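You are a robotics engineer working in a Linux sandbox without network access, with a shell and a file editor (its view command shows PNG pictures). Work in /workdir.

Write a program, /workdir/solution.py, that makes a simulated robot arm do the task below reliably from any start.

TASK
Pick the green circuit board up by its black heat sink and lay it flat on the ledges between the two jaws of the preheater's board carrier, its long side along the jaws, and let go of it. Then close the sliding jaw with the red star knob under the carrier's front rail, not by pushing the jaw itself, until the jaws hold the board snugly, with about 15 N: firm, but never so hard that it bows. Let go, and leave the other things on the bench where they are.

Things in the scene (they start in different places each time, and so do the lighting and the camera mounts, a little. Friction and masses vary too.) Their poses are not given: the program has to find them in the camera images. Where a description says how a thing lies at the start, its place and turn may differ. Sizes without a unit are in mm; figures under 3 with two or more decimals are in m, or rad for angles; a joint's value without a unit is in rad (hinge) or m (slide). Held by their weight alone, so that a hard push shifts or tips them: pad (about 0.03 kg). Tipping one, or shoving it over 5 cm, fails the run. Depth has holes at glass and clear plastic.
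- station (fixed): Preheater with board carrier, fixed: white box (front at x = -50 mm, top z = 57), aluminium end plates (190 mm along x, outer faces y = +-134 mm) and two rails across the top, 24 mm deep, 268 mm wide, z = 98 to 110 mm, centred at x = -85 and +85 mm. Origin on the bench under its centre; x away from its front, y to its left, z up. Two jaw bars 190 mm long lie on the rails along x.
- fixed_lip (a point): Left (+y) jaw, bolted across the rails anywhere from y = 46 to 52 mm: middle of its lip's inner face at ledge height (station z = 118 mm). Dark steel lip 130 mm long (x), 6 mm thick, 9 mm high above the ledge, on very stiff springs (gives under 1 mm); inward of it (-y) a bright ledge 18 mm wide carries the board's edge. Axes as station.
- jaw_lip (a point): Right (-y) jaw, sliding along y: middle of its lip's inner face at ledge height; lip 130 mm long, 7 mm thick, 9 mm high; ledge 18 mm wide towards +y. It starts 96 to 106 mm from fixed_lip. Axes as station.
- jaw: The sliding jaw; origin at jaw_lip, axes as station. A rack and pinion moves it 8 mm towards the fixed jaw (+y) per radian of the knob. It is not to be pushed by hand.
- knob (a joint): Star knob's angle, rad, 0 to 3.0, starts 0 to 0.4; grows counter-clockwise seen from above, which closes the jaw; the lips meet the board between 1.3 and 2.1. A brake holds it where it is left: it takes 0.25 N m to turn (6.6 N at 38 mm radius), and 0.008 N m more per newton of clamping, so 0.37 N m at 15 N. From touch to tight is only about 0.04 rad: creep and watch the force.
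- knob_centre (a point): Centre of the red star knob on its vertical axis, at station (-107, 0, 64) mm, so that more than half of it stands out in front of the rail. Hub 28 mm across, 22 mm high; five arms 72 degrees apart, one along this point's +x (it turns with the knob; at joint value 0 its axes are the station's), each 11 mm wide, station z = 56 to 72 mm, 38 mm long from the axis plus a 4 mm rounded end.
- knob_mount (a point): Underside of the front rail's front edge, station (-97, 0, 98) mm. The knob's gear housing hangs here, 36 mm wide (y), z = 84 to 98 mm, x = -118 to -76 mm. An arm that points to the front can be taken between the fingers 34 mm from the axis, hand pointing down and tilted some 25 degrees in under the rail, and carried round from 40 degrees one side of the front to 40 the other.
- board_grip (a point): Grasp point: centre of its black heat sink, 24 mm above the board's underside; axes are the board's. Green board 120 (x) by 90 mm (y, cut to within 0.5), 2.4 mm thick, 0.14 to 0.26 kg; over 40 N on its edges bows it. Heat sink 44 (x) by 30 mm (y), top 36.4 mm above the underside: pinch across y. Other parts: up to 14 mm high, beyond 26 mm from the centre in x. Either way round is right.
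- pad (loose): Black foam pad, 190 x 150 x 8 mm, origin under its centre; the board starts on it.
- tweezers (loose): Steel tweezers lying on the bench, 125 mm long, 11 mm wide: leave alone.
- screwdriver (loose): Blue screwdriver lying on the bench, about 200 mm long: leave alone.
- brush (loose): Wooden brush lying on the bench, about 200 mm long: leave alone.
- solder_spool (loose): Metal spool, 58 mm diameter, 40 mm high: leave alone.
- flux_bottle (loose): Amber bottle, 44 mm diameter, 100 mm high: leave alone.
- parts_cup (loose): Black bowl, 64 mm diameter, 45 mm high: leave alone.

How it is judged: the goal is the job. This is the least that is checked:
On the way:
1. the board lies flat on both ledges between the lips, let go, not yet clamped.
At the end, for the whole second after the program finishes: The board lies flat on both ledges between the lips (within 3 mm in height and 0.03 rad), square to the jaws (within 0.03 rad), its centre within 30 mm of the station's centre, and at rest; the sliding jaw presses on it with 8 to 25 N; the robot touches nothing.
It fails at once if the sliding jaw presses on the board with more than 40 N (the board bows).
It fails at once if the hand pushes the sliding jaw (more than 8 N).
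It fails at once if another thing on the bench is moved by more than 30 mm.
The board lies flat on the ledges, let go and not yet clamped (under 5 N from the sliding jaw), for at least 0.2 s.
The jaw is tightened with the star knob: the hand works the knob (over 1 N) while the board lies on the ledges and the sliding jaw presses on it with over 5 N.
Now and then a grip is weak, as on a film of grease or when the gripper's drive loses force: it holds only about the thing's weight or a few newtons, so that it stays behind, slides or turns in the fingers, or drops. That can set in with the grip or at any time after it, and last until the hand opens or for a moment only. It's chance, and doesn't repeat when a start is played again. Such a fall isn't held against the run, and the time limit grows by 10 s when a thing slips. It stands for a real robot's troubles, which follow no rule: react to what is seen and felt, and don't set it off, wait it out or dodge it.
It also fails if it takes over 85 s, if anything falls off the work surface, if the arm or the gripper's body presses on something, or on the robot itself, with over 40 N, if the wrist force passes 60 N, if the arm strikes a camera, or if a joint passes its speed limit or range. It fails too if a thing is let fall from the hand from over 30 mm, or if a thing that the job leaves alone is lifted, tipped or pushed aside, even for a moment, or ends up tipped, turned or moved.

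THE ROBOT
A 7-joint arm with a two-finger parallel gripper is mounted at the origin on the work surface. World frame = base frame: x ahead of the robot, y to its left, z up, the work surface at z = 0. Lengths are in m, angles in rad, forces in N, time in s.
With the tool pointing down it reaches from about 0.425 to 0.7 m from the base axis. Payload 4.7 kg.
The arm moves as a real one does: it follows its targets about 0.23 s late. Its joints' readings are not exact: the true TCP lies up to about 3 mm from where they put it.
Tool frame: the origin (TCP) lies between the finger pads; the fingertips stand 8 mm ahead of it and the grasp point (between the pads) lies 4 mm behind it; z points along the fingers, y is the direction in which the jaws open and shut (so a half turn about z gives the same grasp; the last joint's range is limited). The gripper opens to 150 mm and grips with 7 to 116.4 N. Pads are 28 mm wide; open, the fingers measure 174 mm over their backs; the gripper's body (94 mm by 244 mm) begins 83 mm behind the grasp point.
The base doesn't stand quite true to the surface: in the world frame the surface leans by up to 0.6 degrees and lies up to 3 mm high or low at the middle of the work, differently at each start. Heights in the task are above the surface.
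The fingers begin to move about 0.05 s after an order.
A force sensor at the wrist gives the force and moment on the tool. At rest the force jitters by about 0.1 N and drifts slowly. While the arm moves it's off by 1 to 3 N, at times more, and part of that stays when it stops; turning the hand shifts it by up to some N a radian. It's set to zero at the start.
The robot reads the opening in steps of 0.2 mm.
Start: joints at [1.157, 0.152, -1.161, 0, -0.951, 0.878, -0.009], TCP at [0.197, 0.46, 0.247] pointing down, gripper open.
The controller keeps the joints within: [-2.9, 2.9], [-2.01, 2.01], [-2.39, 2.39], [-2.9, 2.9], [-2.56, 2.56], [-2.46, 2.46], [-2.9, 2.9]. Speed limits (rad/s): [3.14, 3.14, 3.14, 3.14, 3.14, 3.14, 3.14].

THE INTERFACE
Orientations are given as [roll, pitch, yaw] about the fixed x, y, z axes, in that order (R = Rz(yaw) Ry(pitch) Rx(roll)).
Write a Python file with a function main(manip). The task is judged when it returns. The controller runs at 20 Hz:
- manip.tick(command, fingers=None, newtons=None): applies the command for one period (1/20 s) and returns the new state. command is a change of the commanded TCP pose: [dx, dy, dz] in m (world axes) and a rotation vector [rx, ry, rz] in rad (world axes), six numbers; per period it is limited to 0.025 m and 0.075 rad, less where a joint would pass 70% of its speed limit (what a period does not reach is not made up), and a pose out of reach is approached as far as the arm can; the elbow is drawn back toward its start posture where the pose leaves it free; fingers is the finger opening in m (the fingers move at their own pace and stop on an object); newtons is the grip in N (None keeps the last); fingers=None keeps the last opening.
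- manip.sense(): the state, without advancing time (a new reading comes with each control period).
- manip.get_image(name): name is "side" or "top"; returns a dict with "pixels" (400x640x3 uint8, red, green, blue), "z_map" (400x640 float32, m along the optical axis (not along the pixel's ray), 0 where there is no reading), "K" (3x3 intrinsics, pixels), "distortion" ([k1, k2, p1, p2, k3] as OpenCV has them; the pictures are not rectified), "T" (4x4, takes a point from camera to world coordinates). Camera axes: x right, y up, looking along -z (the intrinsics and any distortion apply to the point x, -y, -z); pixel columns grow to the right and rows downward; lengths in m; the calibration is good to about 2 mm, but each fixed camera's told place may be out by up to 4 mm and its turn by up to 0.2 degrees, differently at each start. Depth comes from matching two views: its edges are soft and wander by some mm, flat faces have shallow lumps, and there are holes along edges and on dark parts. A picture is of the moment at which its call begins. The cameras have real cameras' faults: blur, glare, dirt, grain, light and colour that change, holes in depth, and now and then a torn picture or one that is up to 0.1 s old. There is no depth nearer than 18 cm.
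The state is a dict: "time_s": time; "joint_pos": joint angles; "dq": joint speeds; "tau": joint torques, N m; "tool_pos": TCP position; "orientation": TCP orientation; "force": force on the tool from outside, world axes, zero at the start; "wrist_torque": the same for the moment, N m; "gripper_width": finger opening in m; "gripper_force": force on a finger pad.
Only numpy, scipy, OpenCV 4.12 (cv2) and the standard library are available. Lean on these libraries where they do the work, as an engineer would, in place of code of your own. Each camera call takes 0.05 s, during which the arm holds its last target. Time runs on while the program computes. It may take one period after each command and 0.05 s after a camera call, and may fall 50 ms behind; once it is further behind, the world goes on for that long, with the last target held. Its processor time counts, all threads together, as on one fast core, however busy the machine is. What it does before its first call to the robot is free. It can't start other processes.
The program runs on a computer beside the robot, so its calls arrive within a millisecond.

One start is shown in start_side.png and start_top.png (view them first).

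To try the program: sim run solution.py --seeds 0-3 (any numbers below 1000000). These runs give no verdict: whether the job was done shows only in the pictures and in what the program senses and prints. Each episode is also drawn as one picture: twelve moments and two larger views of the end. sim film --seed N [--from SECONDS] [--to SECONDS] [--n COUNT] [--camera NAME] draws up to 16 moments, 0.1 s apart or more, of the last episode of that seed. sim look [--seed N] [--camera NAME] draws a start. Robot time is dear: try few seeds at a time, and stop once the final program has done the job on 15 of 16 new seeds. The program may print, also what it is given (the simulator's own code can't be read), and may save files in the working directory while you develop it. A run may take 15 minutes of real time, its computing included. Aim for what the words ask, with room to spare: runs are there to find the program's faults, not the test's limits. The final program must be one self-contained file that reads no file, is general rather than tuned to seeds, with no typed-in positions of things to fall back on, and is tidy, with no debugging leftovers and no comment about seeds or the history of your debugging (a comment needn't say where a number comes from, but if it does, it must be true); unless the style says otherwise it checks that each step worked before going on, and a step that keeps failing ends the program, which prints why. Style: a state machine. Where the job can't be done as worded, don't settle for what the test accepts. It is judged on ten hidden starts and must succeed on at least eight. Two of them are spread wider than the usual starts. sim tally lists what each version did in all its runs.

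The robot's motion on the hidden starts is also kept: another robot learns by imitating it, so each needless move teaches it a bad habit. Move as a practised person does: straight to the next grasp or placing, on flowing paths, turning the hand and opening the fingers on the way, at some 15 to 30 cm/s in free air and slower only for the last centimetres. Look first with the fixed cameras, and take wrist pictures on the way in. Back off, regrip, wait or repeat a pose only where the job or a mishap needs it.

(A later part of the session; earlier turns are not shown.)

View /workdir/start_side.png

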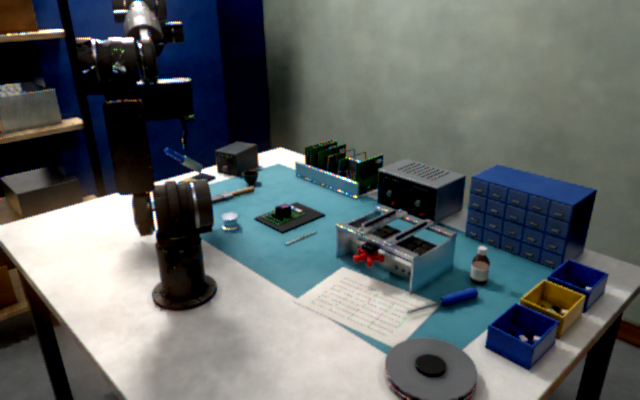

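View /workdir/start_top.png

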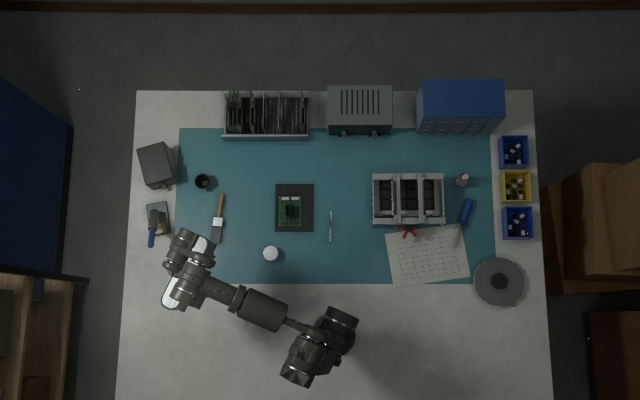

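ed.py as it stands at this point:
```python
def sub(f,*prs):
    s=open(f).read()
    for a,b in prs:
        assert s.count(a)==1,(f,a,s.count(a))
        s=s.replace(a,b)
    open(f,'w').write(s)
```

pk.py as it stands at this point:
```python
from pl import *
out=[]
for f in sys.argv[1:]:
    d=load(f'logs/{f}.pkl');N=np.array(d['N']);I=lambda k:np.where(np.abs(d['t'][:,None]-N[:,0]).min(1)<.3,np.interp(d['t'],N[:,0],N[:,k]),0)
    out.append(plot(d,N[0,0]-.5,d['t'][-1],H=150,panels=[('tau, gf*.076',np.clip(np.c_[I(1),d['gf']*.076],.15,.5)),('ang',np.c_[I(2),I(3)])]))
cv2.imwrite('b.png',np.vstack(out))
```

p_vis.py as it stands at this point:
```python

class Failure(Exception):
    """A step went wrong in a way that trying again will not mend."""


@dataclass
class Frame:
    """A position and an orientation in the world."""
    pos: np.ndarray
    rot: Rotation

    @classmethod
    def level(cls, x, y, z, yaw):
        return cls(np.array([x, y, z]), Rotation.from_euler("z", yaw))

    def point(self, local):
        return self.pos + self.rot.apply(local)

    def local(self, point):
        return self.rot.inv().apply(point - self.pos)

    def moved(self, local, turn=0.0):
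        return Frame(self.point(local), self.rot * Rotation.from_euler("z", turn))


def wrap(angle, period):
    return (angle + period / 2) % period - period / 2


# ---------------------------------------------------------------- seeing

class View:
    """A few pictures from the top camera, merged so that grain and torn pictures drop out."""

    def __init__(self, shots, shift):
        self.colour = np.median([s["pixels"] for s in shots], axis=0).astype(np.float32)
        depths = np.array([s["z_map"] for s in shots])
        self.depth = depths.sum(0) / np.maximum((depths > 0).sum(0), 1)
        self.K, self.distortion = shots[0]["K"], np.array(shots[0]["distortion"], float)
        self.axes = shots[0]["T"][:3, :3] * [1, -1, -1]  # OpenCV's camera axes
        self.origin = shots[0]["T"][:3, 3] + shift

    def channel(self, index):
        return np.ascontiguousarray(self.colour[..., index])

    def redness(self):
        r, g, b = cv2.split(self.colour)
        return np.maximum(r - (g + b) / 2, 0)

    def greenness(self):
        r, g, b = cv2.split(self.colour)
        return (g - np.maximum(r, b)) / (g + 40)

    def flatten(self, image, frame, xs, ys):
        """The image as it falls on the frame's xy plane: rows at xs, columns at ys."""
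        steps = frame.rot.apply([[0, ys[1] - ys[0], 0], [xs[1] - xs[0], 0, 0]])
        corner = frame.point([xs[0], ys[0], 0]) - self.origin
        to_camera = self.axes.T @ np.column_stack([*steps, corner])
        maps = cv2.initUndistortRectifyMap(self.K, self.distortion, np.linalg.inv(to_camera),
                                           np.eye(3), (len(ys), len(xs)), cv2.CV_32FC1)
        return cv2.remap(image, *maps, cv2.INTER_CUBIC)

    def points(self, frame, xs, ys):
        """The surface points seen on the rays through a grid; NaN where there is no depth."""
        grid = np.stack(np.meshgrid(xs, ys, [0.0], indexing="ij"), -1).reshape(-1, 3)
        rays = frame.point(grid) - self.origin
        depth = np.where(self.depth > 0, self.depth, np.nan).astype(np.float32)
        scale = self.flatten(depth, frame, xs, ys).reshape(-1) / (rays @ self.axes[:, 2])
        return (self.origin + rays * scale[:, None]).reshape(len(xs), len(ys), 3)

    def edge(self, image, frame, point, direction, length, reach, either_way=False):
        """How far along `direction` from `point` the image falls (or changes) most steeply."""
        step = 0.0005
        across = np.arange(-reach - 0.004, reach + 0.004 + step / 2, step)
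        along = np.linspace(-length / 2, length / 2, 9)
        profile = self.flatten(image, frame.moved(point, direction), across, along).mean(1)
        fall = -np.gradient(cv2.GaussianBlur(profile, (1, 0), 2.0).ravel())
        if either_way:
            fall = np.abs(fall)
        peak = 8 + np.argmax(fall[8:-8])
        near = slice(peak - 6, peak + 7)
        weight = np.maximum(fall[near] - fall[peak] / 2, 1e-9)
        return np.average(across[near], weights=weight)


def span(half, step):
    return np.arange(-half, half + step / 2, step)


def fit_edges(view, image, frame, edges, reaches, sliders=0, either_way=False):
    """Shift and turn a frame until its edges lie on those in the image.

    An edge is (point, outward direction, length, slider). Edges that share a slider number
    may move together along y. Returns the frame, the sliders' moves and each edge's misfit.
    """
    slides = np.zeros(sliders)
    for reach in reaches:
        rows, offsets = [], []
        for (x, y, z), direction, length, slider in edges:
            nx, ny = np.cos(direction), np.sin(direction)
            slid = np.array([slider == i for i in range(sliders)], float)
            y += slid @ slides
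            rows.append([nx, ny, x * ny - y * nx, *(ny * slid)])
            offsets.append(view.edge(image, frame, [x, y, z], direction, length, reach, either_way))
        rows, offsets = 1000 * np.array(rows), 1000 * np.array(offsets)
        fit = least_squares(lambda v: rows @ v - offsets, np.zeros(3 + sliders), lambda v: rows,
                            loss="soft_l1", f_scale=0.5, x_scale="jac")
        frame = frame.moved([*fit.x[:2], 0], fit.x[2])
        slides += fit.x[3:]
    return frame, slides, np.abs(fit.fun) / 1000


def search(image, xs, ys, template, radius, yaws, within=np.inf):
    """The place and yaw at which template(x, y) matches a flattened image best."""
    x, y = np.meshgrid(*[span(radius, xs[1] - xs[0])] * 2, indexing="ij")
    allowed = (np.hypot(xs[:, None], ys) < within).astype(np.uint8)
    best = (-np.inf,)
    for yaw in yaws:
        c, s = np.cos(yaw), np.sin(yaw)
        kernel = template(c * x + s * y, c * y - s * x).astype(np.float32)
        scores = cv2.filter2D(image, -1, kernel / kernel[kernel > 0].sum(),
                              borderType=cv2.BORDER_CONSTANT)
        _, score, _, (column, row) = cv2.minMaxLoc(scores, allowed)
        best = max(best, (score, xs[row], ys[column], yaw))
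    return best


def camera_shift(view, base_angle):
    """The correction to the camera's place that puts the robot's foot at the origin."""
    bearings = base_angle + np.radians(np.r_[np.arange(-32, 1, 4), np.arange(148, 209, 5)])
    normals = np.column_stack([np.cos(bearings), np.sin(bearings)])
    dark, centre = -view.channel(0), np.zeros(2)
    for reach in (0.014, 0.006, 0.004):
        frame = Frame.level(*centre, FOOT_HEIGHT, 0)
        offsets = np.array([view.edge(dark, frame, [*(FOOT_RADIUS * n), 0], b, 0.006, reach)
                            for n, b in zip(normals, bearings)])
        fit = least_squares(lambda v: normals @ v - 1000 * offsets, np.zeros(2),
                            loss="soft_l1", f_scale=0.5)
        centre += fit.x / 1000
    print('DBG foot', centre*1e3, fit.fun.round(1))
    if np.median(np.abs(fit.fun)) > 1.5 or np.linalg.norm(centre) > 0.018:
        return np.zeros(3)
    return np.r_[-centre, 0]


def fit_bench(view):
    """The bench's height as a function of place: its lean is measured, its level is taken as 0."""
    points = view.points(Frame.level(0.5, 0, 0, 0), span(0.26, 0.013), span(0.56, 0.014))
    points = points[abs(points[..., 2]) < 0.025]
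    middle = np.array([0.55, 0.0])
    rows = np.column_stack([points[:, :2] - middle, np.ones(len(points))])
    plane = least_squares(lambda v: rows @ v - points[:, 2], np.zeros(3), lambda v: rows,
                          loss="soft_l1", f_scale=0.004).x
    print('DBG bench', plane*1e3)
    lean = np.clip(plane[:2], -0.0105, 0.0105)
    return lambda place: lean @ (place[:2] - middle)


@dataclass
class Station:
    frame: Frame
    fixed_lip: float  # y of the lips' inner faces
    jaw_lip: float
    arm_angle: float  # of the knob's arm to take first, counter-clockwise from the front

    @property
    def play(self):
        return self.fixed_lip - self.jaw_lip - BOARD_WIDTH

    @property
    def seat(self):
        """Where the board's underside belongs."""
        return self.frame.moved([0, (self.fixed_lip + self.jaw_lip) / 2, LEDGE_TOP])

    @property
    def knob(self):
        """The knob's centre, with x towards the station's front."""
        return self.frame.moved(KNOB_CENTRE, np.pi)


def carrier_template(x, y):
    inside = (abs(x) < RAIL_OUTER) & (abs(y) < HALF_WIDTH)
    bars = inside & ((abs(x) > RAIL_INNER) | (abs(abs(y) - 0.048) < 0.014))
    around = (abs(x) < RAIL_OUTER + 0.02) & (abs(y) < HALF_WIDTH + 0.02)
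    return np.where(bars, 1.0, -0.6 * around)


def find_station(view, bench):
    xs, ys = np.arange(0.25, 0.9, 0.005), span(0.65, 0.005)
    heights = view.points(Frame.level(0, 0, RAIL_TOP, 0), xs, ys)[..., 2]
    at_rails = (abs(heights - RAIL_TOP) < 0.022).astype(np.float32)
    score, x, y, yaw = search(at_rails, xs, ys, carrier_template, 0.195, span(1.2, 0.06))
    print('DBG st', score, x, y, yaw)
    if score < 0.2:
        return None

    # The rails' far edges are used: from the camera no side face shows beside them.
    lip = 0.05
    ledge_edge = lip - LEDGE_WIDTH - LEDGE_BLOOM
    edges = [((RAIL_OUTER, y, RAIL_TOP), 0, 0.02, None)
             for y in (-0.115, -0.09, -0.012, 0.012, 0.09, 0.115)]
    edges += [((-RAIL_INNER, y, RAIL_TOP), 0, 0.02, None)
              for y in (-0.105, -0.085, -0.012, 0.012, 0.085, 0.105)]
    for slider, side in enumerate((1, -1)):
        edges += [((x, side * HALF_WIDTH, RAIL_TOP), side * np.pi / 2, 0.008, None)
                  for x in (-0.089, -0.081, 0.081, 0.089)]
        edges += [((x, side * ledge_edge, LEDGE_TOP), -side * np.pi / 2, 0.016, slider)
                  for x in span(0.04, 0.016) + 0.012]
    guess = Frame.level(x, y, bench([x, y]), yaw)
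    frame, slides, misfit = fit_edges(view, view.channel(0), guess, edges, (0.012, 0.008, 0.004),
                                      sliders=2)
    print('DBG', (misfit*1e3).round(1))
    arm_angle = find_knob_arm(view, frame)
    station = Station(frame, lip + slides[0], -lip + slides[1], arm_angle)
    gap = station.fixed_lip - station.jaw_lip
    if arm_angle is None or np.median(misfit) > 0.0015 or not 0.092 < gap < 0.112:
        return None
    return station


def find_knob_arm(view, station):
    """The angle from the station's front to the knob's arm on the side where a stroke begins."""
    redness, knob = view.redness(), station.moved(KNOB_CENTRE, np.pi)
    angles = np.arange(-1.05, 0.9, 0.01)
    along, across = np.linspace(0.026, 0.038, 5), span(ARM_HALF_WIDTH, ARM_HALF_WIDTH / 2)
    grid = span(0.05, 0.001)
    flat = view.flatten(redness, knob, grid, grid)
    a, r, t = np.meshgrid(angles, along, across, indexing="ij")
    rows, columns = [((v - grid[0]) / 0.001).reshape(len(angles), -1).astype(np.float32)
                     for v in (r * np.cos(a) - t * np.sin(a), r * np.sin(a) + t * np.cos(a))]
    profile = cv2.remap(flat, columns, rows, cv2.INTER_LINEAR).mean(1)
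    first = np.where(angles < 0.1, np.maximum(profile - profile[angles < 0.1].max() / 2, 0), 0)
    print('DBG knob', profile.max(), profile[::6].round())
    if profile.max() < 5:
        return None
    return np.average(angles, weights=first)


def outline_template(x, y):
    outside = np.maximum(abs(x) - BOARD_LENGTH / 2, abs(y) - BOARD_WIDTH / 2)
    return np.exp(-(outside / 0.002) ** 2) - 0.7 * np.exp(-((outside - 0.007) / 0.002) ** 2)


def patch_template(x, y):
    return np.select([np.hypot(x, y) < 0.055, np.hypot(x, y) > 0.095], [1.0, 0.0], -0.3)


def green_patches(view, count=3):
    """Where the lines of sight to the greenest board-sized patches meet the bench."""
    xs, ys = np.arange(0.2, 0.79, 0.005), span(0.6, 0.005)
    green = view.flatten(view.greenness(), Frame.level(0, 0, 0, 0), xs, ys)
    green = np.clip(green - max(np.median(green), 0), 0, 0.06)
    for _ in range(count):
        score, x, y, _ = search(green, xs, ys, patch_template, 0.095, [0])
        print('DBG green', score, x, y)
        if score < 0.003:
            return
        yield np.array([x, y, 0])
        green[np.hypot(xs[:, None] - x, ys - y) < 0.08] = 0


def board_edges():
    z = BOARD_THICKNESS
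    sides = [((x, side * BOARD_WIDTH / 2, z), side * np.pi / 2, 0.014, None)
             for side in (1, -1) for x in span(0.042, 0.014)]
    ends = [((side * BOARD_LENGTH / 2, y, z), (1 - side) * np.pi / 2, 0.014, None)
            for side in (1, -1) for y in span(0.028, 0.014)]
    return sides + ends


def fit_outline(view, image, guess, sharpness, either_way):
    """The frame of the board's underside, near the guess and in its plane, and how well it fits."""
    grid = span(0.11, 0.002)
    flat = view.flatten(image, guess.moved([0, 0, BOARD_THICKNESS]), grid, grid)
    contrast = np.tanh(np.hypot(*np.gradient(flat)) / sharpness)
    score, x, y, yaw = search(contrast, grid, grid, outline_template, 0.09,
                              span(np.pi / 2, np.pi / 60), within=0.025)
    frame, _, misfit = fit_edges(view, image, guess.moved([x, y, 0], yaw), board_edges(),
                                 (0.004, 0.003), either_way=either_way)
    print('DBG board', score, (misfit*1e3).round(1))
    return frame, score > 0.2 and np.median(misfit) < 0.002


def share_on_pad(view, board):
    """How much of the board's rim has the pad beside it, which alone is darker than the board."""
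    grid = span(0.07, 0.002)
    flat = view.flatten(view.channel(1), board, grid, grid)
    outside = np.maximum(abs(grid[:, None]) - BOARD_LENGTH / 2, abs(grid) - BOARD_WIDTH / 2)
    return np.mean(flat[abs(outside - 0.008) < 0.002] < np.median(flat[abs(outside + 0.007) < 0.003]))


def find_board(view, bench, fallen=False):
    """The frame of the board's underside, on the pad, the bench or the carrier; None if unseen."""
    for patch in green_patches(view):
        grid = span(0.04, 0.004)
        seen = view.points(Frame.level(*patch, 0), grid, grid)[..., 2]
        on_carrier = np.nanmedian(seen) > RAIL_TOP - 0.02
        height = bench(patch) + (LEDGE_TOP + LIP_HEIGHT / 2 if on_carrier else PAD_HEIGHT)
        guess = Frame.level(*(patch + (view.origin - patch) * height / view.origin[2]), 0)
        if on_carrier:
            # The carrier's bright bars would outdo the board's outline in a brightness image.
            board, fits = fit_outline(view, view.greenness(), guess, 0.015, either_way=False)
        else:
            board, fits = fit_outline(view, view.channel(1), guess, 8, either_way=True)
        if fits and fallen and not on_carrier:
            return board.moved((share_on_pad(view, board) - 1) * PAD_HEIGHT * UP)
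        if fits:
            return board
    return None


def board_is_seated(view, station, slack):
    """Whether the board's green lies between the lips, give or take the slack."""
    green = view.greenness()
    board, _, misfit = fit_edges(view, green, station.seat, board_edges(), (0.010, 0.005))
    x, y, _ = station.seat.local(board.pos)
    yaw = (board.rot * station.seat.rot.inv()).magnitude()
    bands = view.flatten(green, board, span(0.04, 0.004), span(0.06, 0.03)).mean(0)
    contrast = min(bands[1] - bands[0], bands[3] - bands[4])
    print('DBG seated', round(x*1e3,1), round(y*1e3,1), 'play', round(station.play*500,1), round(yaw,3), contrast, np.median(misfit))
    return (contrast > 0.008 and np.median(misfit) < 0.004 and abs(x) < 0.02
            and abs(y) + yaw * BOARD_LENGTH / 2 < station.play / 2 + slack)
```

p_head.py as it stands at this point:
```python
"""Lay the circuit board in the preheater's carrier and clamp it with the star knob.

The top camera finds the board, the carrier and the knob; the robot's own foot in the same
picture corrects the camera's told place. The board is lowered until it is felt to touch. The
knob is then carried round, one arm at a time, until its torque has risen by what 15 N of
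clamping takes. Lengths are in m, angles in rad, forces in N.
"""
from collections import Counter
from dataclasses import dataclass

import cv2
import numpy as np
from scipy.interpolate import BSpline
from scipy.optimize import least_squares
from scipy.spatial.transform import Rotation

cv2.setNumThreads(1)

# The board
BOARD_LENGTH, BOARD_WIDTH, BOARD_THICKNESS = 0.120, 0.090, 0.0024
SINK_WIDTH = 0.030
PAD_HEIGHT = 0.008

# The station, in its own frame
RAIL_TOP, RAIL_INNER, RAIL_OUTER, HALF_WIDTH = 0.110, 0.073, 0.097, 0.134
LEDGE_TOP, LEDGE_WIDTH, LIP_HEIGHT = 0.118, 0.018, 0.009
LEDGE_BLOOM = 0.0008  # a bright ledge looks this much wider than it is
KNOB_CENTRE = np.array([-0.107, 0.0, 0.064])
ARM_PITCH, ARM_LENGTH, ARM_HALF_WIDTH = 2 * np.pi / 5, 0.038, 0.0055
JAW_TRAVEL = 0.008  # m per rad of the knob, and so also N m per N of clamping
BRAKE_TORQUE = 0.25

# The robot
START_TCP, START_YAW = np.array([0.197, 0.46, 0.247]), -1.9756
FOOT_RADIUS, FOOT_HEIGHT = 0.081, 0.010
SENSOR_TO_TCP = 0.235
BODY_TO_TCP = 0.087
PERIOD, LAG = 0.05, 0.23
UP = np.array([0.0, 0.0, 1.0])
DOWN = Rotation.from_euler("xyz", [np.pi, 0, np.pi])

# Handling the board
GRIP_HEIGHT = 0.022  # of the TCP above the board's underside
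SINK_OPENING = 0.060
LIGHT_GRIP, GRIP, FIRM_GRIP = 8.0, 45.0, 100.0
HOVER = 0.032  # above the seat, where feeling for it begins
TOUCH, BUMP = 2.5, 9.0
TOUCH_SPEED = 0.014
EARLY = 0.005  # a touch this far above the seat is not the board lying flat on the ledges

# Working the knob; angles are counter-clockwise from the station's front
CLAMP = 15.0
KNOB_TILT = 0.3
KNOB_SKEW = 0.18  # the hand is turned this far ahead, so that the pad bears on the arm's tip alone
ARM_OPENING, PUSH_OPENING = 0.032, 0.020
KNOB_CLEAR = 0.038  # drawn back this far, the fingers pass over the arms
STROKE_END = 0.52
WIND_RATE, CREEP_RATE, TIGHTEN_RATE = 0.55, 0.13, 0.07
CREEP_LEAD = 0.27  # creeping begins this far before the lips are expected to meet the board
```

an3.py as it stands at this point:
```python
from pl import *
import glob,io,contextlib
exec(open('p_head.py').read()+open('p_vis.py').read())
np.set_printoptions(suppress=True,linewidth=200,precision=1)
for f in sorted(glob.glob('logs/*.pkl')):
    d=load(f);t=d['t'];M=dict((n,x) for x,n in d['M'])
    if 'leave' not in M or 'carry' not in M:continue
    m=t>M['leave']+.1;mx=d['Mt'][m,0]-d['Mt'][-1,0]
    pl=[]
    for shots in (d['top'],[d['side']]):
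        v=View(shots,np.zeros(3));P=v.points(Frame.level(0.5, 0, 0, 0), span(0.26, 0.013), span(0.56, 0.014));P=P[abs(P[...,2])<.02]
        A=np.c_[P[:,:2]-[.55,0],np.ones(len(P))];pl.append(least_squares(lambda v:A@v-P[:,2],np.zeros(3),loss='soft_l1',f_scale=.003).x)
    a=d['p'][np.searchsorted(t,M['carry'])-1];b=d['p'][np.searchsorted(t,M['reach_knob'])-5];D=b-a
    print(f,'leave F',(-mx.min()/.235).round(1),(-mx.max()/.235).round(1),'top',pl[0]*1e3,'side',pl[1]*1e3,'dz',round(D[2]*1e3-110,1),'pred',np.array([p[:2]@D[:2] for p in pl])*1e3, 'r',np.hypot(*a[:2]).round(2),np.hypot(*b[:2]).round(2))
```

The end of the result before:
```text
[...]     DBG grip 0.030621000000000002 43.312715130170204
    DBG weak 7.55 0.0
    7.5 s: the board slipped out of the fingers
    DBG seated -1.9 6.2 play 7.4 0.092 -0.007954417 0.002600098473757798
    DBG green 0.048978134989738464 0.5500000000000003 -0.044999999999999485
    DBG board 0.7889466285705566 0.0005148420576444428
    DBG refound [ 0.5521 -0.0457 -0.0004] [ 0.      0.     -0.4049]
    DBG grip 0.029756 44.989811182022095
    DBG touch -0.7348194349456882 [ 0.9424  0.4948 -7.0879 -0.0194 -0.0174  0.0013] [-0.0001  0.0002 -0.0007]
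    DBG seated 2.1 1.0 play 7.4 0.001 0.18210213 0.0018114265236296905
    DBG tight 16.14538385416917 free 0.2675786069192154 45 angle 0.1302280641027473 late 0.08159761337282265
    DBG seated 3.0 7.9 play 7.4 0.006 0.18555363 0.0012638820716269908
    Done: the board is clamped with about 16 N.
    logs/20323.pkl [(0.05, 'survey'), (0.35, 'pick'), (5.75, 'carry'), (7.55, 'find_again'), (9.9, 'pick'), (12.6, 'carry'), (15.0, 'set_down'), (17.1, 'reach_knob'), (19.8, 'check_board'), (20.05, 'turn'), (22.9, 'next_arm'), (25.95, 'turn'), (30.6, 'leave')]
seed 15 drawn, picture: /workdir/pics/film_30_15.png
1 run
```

```bash
cd /workdir; cat > v4.py <<'E'
import pickle,sys
exec(open('p_head.py').read()+open('p_vis.py').read())
out=[]
for f,k,b in eval(sys.argv[1]):
    d=pickle.load(open(f'logs/{f}.pkl','rb'));sh=camera_shift(View(d['top'],np.zeros(3)),d['s']['joint_pos'][0])
    v=View([i[2] for i in d['I'][k:k+3]],sh);B=Frame.level(*b);g2=span(.12,.0005);px=lambda x,y:(int((y+.12)/.0005),int((x+.12)/.0005))
    c=np.clip(v.flatten(v.colour,B,g2,g2),0,255).astype(np.uint8)[...,::-1].copy();cv2.rectangle(c,px(-.06,-.045),px(.06,.045),(0,0,255))
    z=v.points(B,g2,g2)[...,2]-b[2];z=cv2.applyColorMap(np.clip(np.nan_to_num(z+.02)/.08*255,0,255).astype(np.uint8),cv2.COLORMAP_TURBO)
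    out.append(np.vstack([c,z]))
cv2.imwrite('a.png',np.hstack(out))
E
python3 v4.py "[('98109',3,(.551,.0435,.003,-.4262)),('98109',9,(.5463,.0413,.003,-.5582)),('20323',0,(.5424,-.3777,.0046,-.199)),('32662',9,(.5746,-.2804,.12,-.1022))]"; python3 pl.py 98109 9 12.5 b.png
```

View /workdir/a.png

View /workdir/pics/film_32_14.png

View /workdir/b.png

```text
DBG foot [-3.0856246   2.01373208] [-0.2 -0.2 -0.   0.3  0.   0.1 -0.2 -0.1 -0.1 -0.5  0.7  0.5  0.1 -0.1
 -0.3 -0.4 -0.5 -0.1 -0.3 -0.1  0.4  0.6]
DBG foot [-3.0856246   2.01373208] [-0.2 -0.2 -0.   0.3  0.   0.1 -0.2 -0.1 -0.1 -0.5  0.7  0.5  0.1 -0.1
 -0.3 -0.4 -0.5 -0.1 -0.3 -0.1  0.4  0.6]
DBG foot [-2.59684126  3.88397867] [ 0.6  0.4 -0.2  0.1 -0.2 -0.1 -0.3 -0.8 -0.2  0.3  0.2 -0.2  0.  -0.1
  0.1 -0.3 -0.2 -0.4 -0.8 -0.1  0.4  0.1]
DBG foot [ 1.30167894 -3.11803931] [ 0.4  0.4  0.3 -0.1 -0.1  0.3  0.1 -0.1 -0.1  0.6  0.4  1.   0.8  0.1
 -1.  -0.3 -0.2 -0.9  0.1 -0.2  0.3  0.7]
```

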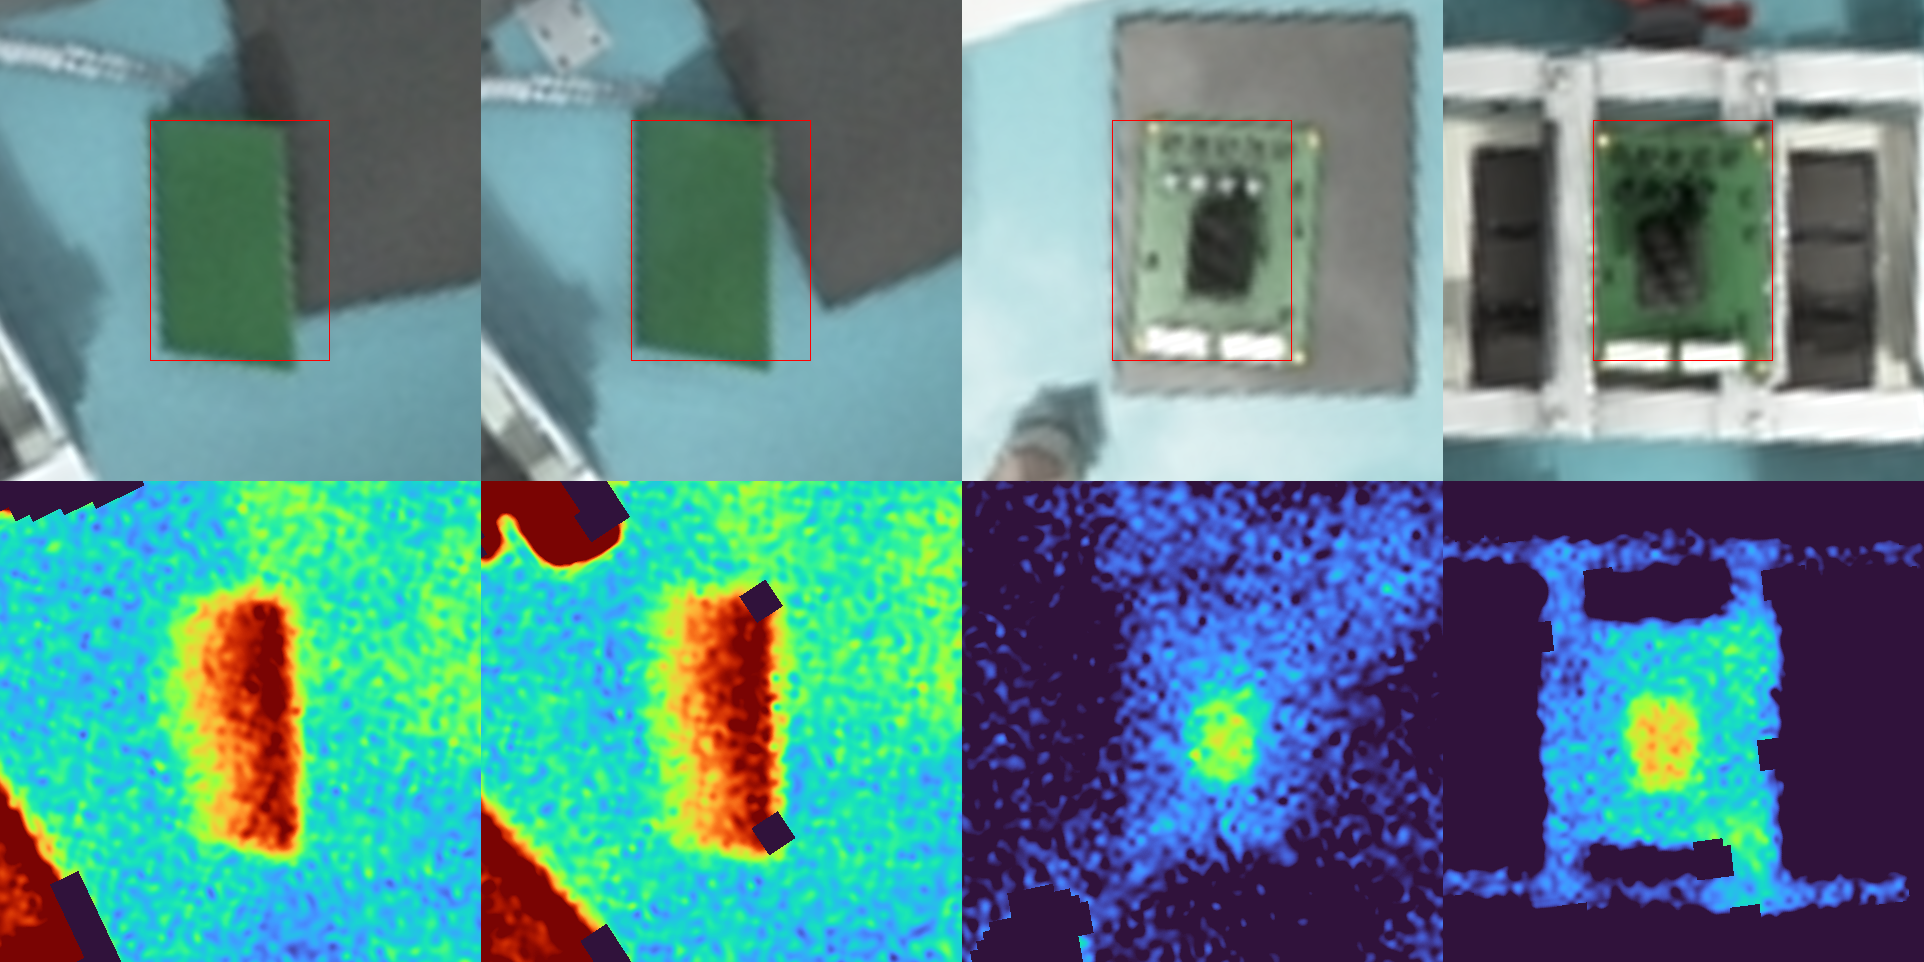

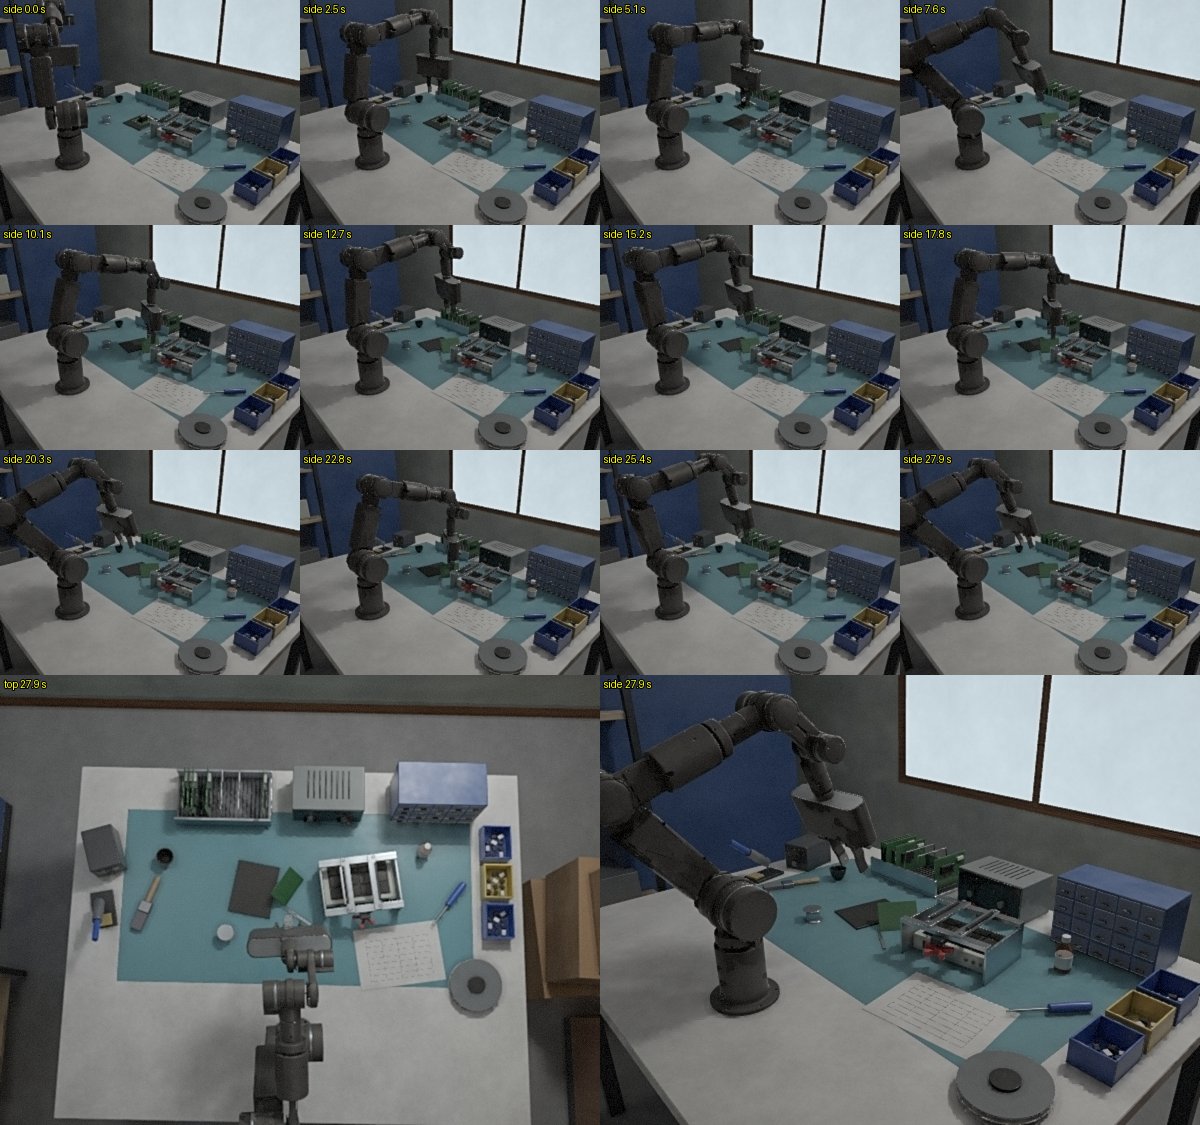

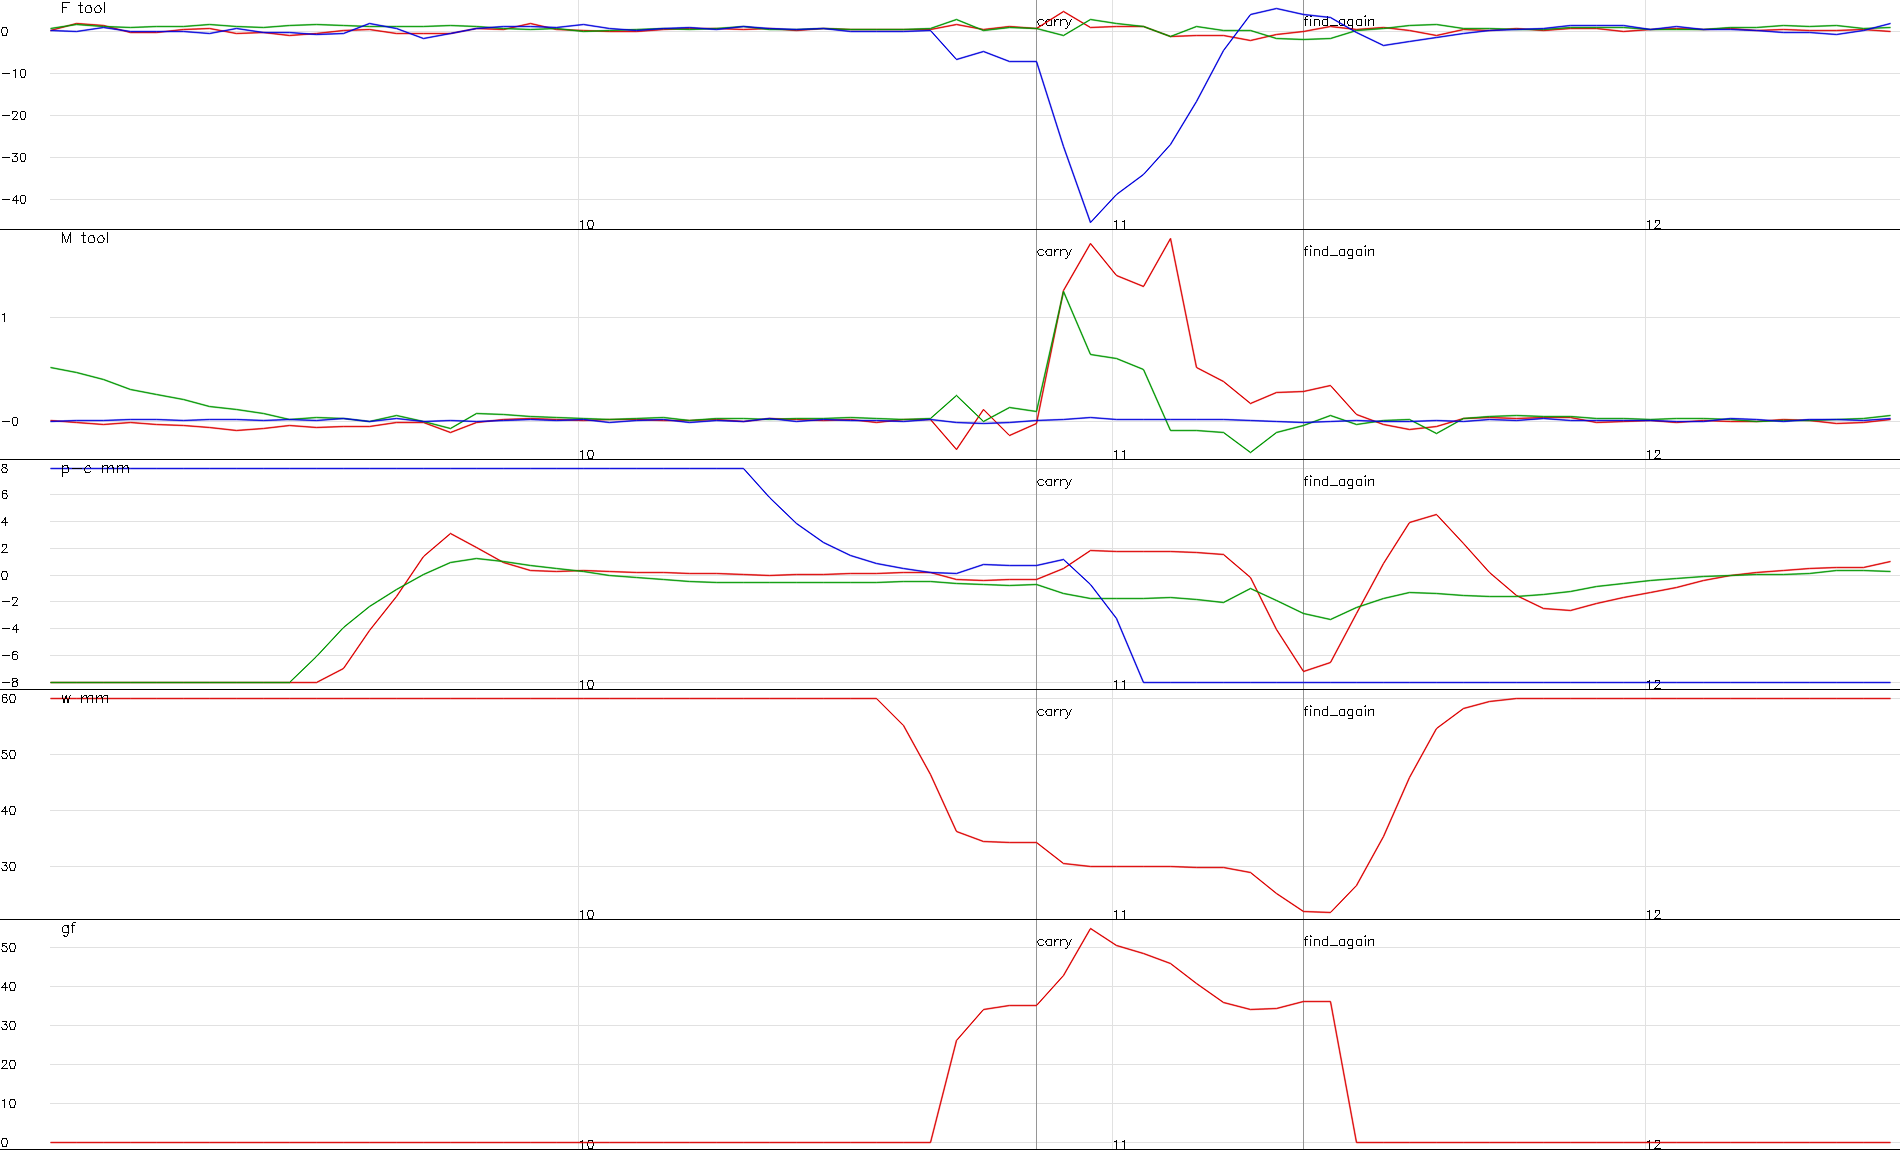

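```bash
cd /workdir; python3 - <<'E'
from ed import sub
s=open('p_vis.py').read()
a=s.index('def search(');b=s.index('def camera_shift')
s=s[:a]+'''def search(layers, xs, ys, radius, yaws, within=np.inf):
    """The score, place and yaw at which flattened images match their templates best, together."""
    x, y = np.meshgrid(*[span(radius, xs[1] - xs[0])] * 2, indexing="ij")
    allowed = (np.hypot(xs[:, None], ys) < within).astype(np.uint8)
    best = (-np.inf,)
    for yaw in yaws:
        c, s = np.cos(yaw), np.sin(yaw)
        scores = 0
        for image, template in layers:
            kernel = template(c * x + s * y, c * y - s * x).astype(np.float32)
            scores = scores + cv2.filter2D(image, -1, kernel / kernel[kernel > 0].sum(),
                                           borderType=cv2.BORDER_CONSTANT)
        _, score, _, (column, row) = cv2.minMaxLoc(scores, allowed)
        best = max(best, (score, xs[row], ys[column], yaw))
    return best


'''+s[b:]
a=s.index('def outline_template');b=s.index('def board_is_seated')
s=s[:a]+'''def beyond_rim(x, y):
    """How far a point in the board's frame lies outside its outline."""
    return np.maximum(abs(x) - BOARD_LENGTH / 2, abs(y) - BOARD_WIDTH / 2)


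def outline_template(x, y):
    out = beyond_rim(x, y)
    return np.exp(-(out / 0.002) ** 2) - 0.7 * np.exp(-((out - 0.007) / 0.002) ** 2)


def area_template(x, y):
    out = beyond_rim(x, y)
    return np.select([out < -0.015, out < 0, out < 0.015], [0.0, 1.0, -1.0], 0.0)


def patch_template(x, y):
    return np.select([np.hypot(x, y) < 0.055, np.hypot(x, y) < 0.095], [1.0, -0.3], 0.0)


def green_patches(view):
    """Where the lines of sight to the greenest board-sized patches meet the bench."""
    xs, ys = np.arange(0.2, 0.79, 0.005), span(0.6, 0.005)
    green = view.flatten(view.greenness(), Frame.level(0, 0, 0, 0), xs, ys)
    green = np.clip(green - max(np.median(green), 0), 0, 0.06)
    least = 0.003
    for _ in range(3):
        score, x, y, _ = search([(green, patch_template)], xs, ys, 0.095, [0])
        print('DBG green', score, x, y)
        if score < least:
            return
        yield np.array([x, y, 0])
        least = max(least, score / 2)
        green[np.hypot(xs[:, None] - x, ys - y) < 0.08] = 0


def board_edges():
    z = BOARD_THICKNESS
    sides = [((x, side * BOARD_WIDTH / 2, z), side * np.pi / 2, 0.014, None)
             for side in (1, -1) for x in span(0.042, 0.014)]
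    ends = [((side * BOARD_LENGTH / 2, y, z), (1 - side) * np.pi / 2, 0.014, None)
            for side in (1, -1) for y in span(0.028, 0.014)]
    return sides + ends


def fit_board(view, guess, on_carrier):
    """The frame of the board's underside, near the guess and in its plane."""
    grid, top = span(0.11, 0.002), guess.moved(BOARD_THICKNESS * UP)
    green, bright = (view.flatten(i, top, grid, grid) for i in (view.greenness, view.brightness))
    green = np.clip(green / np.percentile(green, 90), 0, 1)
    layers = [(green, area_template), (np.tanh(8 * np.hypot(*np.gradient(green))), outline_template)]
    # Brightness has sharper edges than colour, but on the carrier its bars would outdo the board.
    if not on_carrier:
        layers.append((np.tanh(np.hypot(*np.gradient(bright)) / 8), outline_template))
    score, x, y, yaw = search(layers, grid, grid, 0.096, span(np.pi / 2, np.pi / 48), within=0.025)
    image = view.greenness if on_carrier else view.brightness
    board, _, misfit = fit_edges(view, image, guess.moved([x, y, 0], yaw), board_edges(),
                                 (0.004, 0.003), either_way=not on_carrier)
    print('DBG board', score, (misfit*1e3).round(1))
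    return board


def shows_board(view, board):
    """Whether both long sides are green up to the outline, with the heat sink between them."""
    top = board.moved(BOARD_THICKNESS * UP)
    sides = view.flatten(view.greenness, top, span(0.036, 0.004), [-0.056, -0.034]).mean(0)
    return sides


def share_on_pad(view, board):
    """How much of the board's rim has the pad beside it, which alone is darker than the board."""
    grid = span(0.07, 0.002)
    flat, out = view.flatten(view.brightness, board, grid, grid), beyond_rim(grid[:, None], grid)
    return np.mean(flat[abs(out - 0.008) < 0.002] < np.median(flat[abs(out + 0.007) < 0.003]))


def find_board(view, bench, fallen=False):
    """The frame of the board's underside, on the pad, the bench or the carrier; None if unseen."""
    for patch in green_patches(view):
        grid = span(0.04, 0.004)
        seen = view.points(Frame.level(*patch, 0), grid, grid)[..., 2]
        on_carrier = np.nanmedian(seen) > RAIL_TOP - 0.02
        height = bench(patch) + (LEDGE_TOP + LIP_HEIGHT / 2 if on_carrier else PAD_HEIGHT)
        guess = Frame.level(*(patch + (view.origin - patch) * height / view.origin[2]), 0)
        board = fit_board(view, guess, on_carrier)
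        if shows_board(view, board):
            if fallen and not on_carrier:
                return board.moved((share_on_pad(view, board) - 1) * PAD_HEIGHT * UP)
            return board
    return None


'''+s[b:]
a=s.index('def shows_board');b=s.index('def share_on_pad')
s=s[:a]+'''def shows_board(view, board):
    """Whether both long sides are green up to the outline, with the heat sink between them."""
    ys = span(0.055, 0.011)
    bands = view.flatten(view.greenness, board, span(0.036, 0.004), ys).mean(0)
    inner, outer = bands[[2, -3]], bands[[0, -1]]
    middle = span(0.008, 0.004)
    sink = view.flatten(view.greenness, board.moved(SINK_TOP * UP), middle, middle).mean()
    print('DBG shows', inner, outer, sink)
    return min(inner - outer) > 0.008 and sink < 0.7 * inner.mean()


'''+s[b:]
a=s.index('def board_is_seated')
s=s[:a]+'''def board_is_seated(view, station, slack):
    """Whether the board lies between the lips, give or take the slack."""
    board, _, _ = fit_edges(view, view.greenness, station.seat, board_edges(), (0.010, 0.005))
    x, y, _ = station.seat.local(board.pos)
    yaw = (board.rot * station.seat.rot.inv()).magnitude()
    print('DBG seated', round(x*1e3,1), round(y*1e3,1), 'play', round(station.play*500,1), round(yaw,3))
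    return (shows_board(view, board) and abs(x) < 0.02
            and abs(y) + yaw * BOARD_LENGTH / 2 < station.play / 2 + slack)

'''
a=s.index('    def channel');b=s.index('    def flatten')
s=s[:a]+s[b:]
s=s.replace('''        self.colour = np.median([s["pixels"] for s in shots], axis=0).astype(np.float32)
''','''        self.colour = np.median([s["pixels"] for s in shots], axis=0).astype(np.float32)  # DBG
        r, g, b = cv2.split(np.median([s["pixels"] for s in shots], axis=0).astype(np.float32))
        self.red, self.brightness = r, g
        self.redness = np.maximum(r - (g + b) / 2, 0)
        self.greenness = (g - np.maximum(r, b)) / (g + 40)
''').replace('view.channel(0)','view.red').replace('view.greenness()','view.greenness').replace('view.redness()','view.redness')
s=s.replace("search(at_rails, xs, ys, carrier_template, 0.195,","search([(at_rails, carrier_template)], xs, ys, 0.195,")
open('p_vis.py','w').write(s)
sub('p_head.py',("SINK_WIDTH = 0.030","SINK_WIDTH, SINK_TOP = 0.030, 0.0364"))
E
cat > tv2.py <<'E'
import pickle,sys,glob,time,io,contextlib,re
src=open('p_head.py').read()+open('p_vis.py').read()
exec(src.replace("score, (misfit*1e3).round(1))","round(score,2), (np.median(misfit)*1e3).round(1))"))
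np.set_printoptions(suppress=True,linewidth=200,precision=3)
out=[]
for f in sorted(glob.glob('logs/*.pkl')):
    d=pickle.load(open(f,'rb'));I=[i for i in d['I'] if i[1]=='top']
    with contextlib.redirect_stdout(io.StringIO()):
        sh=camera_shift(View(d['top'],np.zeros(3)),d['s']['joint_pos'][0]);be=fit_bench(View(d['top'],sh))
    for k in ([0,3] if f[5:10] not in('98109','32662','20323') else [0,3,6,9,12]):
        if k+3>len(I):continue
        v=View([i[2] for i in I[k:k+3]],sh);o=io.StringIO();t=time.process_time()
        with contextlib.redirect_stdout(o):B=find_board(v,be,k>0)
        print(f[5:10],k,round(time.process_time()-t,2),' '.join(l[4:] for l in o.getvalue().split('\n') if 'green' not in l),None if B is None else round(B.pos[2],4))
        if B is None:continue
        g2=span(.08,.0008);px=lambda x,y:(round((y+.08)/.0008),round((x+.08)/.0008))
        c=np.clip(v.flatten(v.colour,B.moved([0,0,.0024]),g2,g2),0,255).astype(np.uint8)[...,::-1].copy();cv2.rectangle(c,px(-.06,-.045),px(.06,.045),(0,0,255));cv2.putText(c,f[5:10]+' %d'%k,(0,12),0,.4,(0,255,255));out.append(c)
while len(out)%9:out.append(out[0]*0)
cv2.imwrite('a.png',np.vstack([np.hstack(out[i:i+9]) for i in range(0,len(out),9)]))
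E
python3 tv2.py
```

View /workdir/a.png

```text
02356 0 0.55 board 1.48 0.9 shows [0.193 0.193] [-0.    -0.011] 0.022679815  0.0082
02356 3 0.36 board 1.3 1.9 shows [0.191 0.216] [-0.029 -0.014] 0.0018862969  0.1226
12275 0 0.58 board 1.74 0.7 shows [0.194 0.187] [-0.018 -0.01 ] 0.0020703406  0.0089
12275 3 0.4 board 1.45 1.5 shows [0.158 0.186] [-0.039 -0.025] -0.022504399  0.1213
17936 0 0.54 board 1.44 1.2 shows [0.118 0.145] [-0.026 -0.003] -0.0610632  0.0095
17936 3 0.54 board 1.47 1.1 shows [0.108 0.126] [-0.018  0.001] -0.08178098  0.0095
20323 0 0.59 board 1.23 2.6 shows [0.115 0.146] [0.003 0.009] 0.029018037  0.0046
20323 3 0.57 board 2.29 0.5 shows [0.186 0.196] [-0.03 -0.03] 0.013980507  -0.0004
20323 6 0.4 board 1.18 1.8 shows [0.192 0.191] [ 0.003 -0.004] 0.010474217  0.1258
20323 9 0.42 board 1.15 1.1 shows [0.188 0.187] [ 0.004 -0.011] 0.014123701  0.1259
22430 0 0.57 board 1.34 1.2 shows [0.158 0.151] [0.014 0.026] 0.0007733317  0.0088
22430 3 0.37 board 0.98 0.9 shows [0.178 0.147] [0.005 0.01 ] -0.00060902373  0.1216
30808 0 0.57 board 1.27 0.7 shows [0.228 0.261] [0.009 0.008] 0.020885266  0.0067
30808 3 0.4 board 0.96 1.8 shows [0.218 0.216] [0.01 0.01] 0.0037612289  0.1244
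31210 0 0.57 board 1.55 0.7 shows [0.22  0.226] [-0.017 -0.033] -0.0074864607  0.008
31210 3 0.4 board 1.23 1.2 shows [0.226 0.196] [-0.066 -0.035] -0.018362282  0.1229
32213 0 0.58 board 1.21 0.4 shows [0.194 0.245] [-0.009  0.015] 0.002247869  0.0086
32213 3 0.39 board 1.13 0.9 shows [0.213 0.251] [-0.008 -0.003] 0.011956605  0.1216
32662 0 0.59 board 1.45 1.0 shows [0.219 0.216] [0.006 0.007] 0.03479195  0.0105
32662 3 0.42 board 1.11 1.6 shows [0.228 0.249] [ 0.017 -0.012] 0.031986386  0.1207
32662 6 0.38 board 1.1 1.7 shows [0.227 0.251] [ 0.016 -0.014] 0.03301771  0.1207
32662 9 0.4 board 1.1 2.2 shows [0.227 0.25 ] [ 0.016 -0.015] 0.034288574  0.1207
32662 12 0.39 board 1.09 1.8 shows [0.229 0.249] [ 0.017 -0.013] 0.03199646  0.1207
59223 0 0.62 board 1.45 0.6 shows [0.218 0.197] [-0.001  0.002] 0.014036698  0.008
59223 3 0.4 board 1.11 2.2 shows [0.197 0.189] [ 0.001 -0.007] 0.0027963785  0.1224
63512 0 0.58 board 1.55 0.4 shows [0.177 0.174] [-0.    -0.021] -0.00033633062  0.0074
63512 3 0.38 board 1.4 0.5 shows [0.031 0.136] [-0.023 -0.015] -0.013421957  0.1246
71777 0 0.61 board 2.1 0.6 shows [0.148 0.157] [-0.061 -0.098] -0.03148335  0.0103
71777 3 0.42 board 1.3 1.0 shows [0.13  0.154] [-0.094 -0.068] -0.03522727  0.1201
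78077 0 0.55 board 1.63 0.5 shows [0.203 0.18 ] [-0.026 -0.019] -0.006250314  0.0082
78077 3 0.41 board 1.21 1.8 shows [0.212 0.211] [-0.017 -0.021] 0.0031541132  0.1231
88287 0 0.59 board 1.45 1.1 shows [0.223 0.231] [0.014 0.006] 0.016980689  0.0083
88287 3 0.59 board 1.83 1.6 shows [0.2   0.196] [-0.01  -0.017] 0.027446643  0.002
91567 0 0.57 board 1.7 0.9 shows [0.184 0.2  ] [-0.012 -0.032] 0.011413719  0.0065
91567 3 0.4 board 1.32 1.0 shows [0.191 0.206] [-0.036 -0.05 ] -0.002320379  0.1237
98109 0 0.6 board 1.42 1.0 shows [0.194 0.185] [0.006 0.018] 0.009140103  0.0076
98109 3 0.58 board 1.24 1.5 shows [0.21  0.015] [-0.047 -0.001] 0.24079698  None
98109 6 0.66 board 1.26 1.4 shows [ 0.195 -0.014] [-0.047  0.009] 0.22860986  None
98109 9 0.62 board 1.24 2.1 shows [-0.035  0.219] [-0.048 -0.023] 0.21549645  None
98109 12 0.59 board 1.24 1.8 shows [ 0.182 -0.01 ] [-0.045  0.008] 0.21991977  None
```

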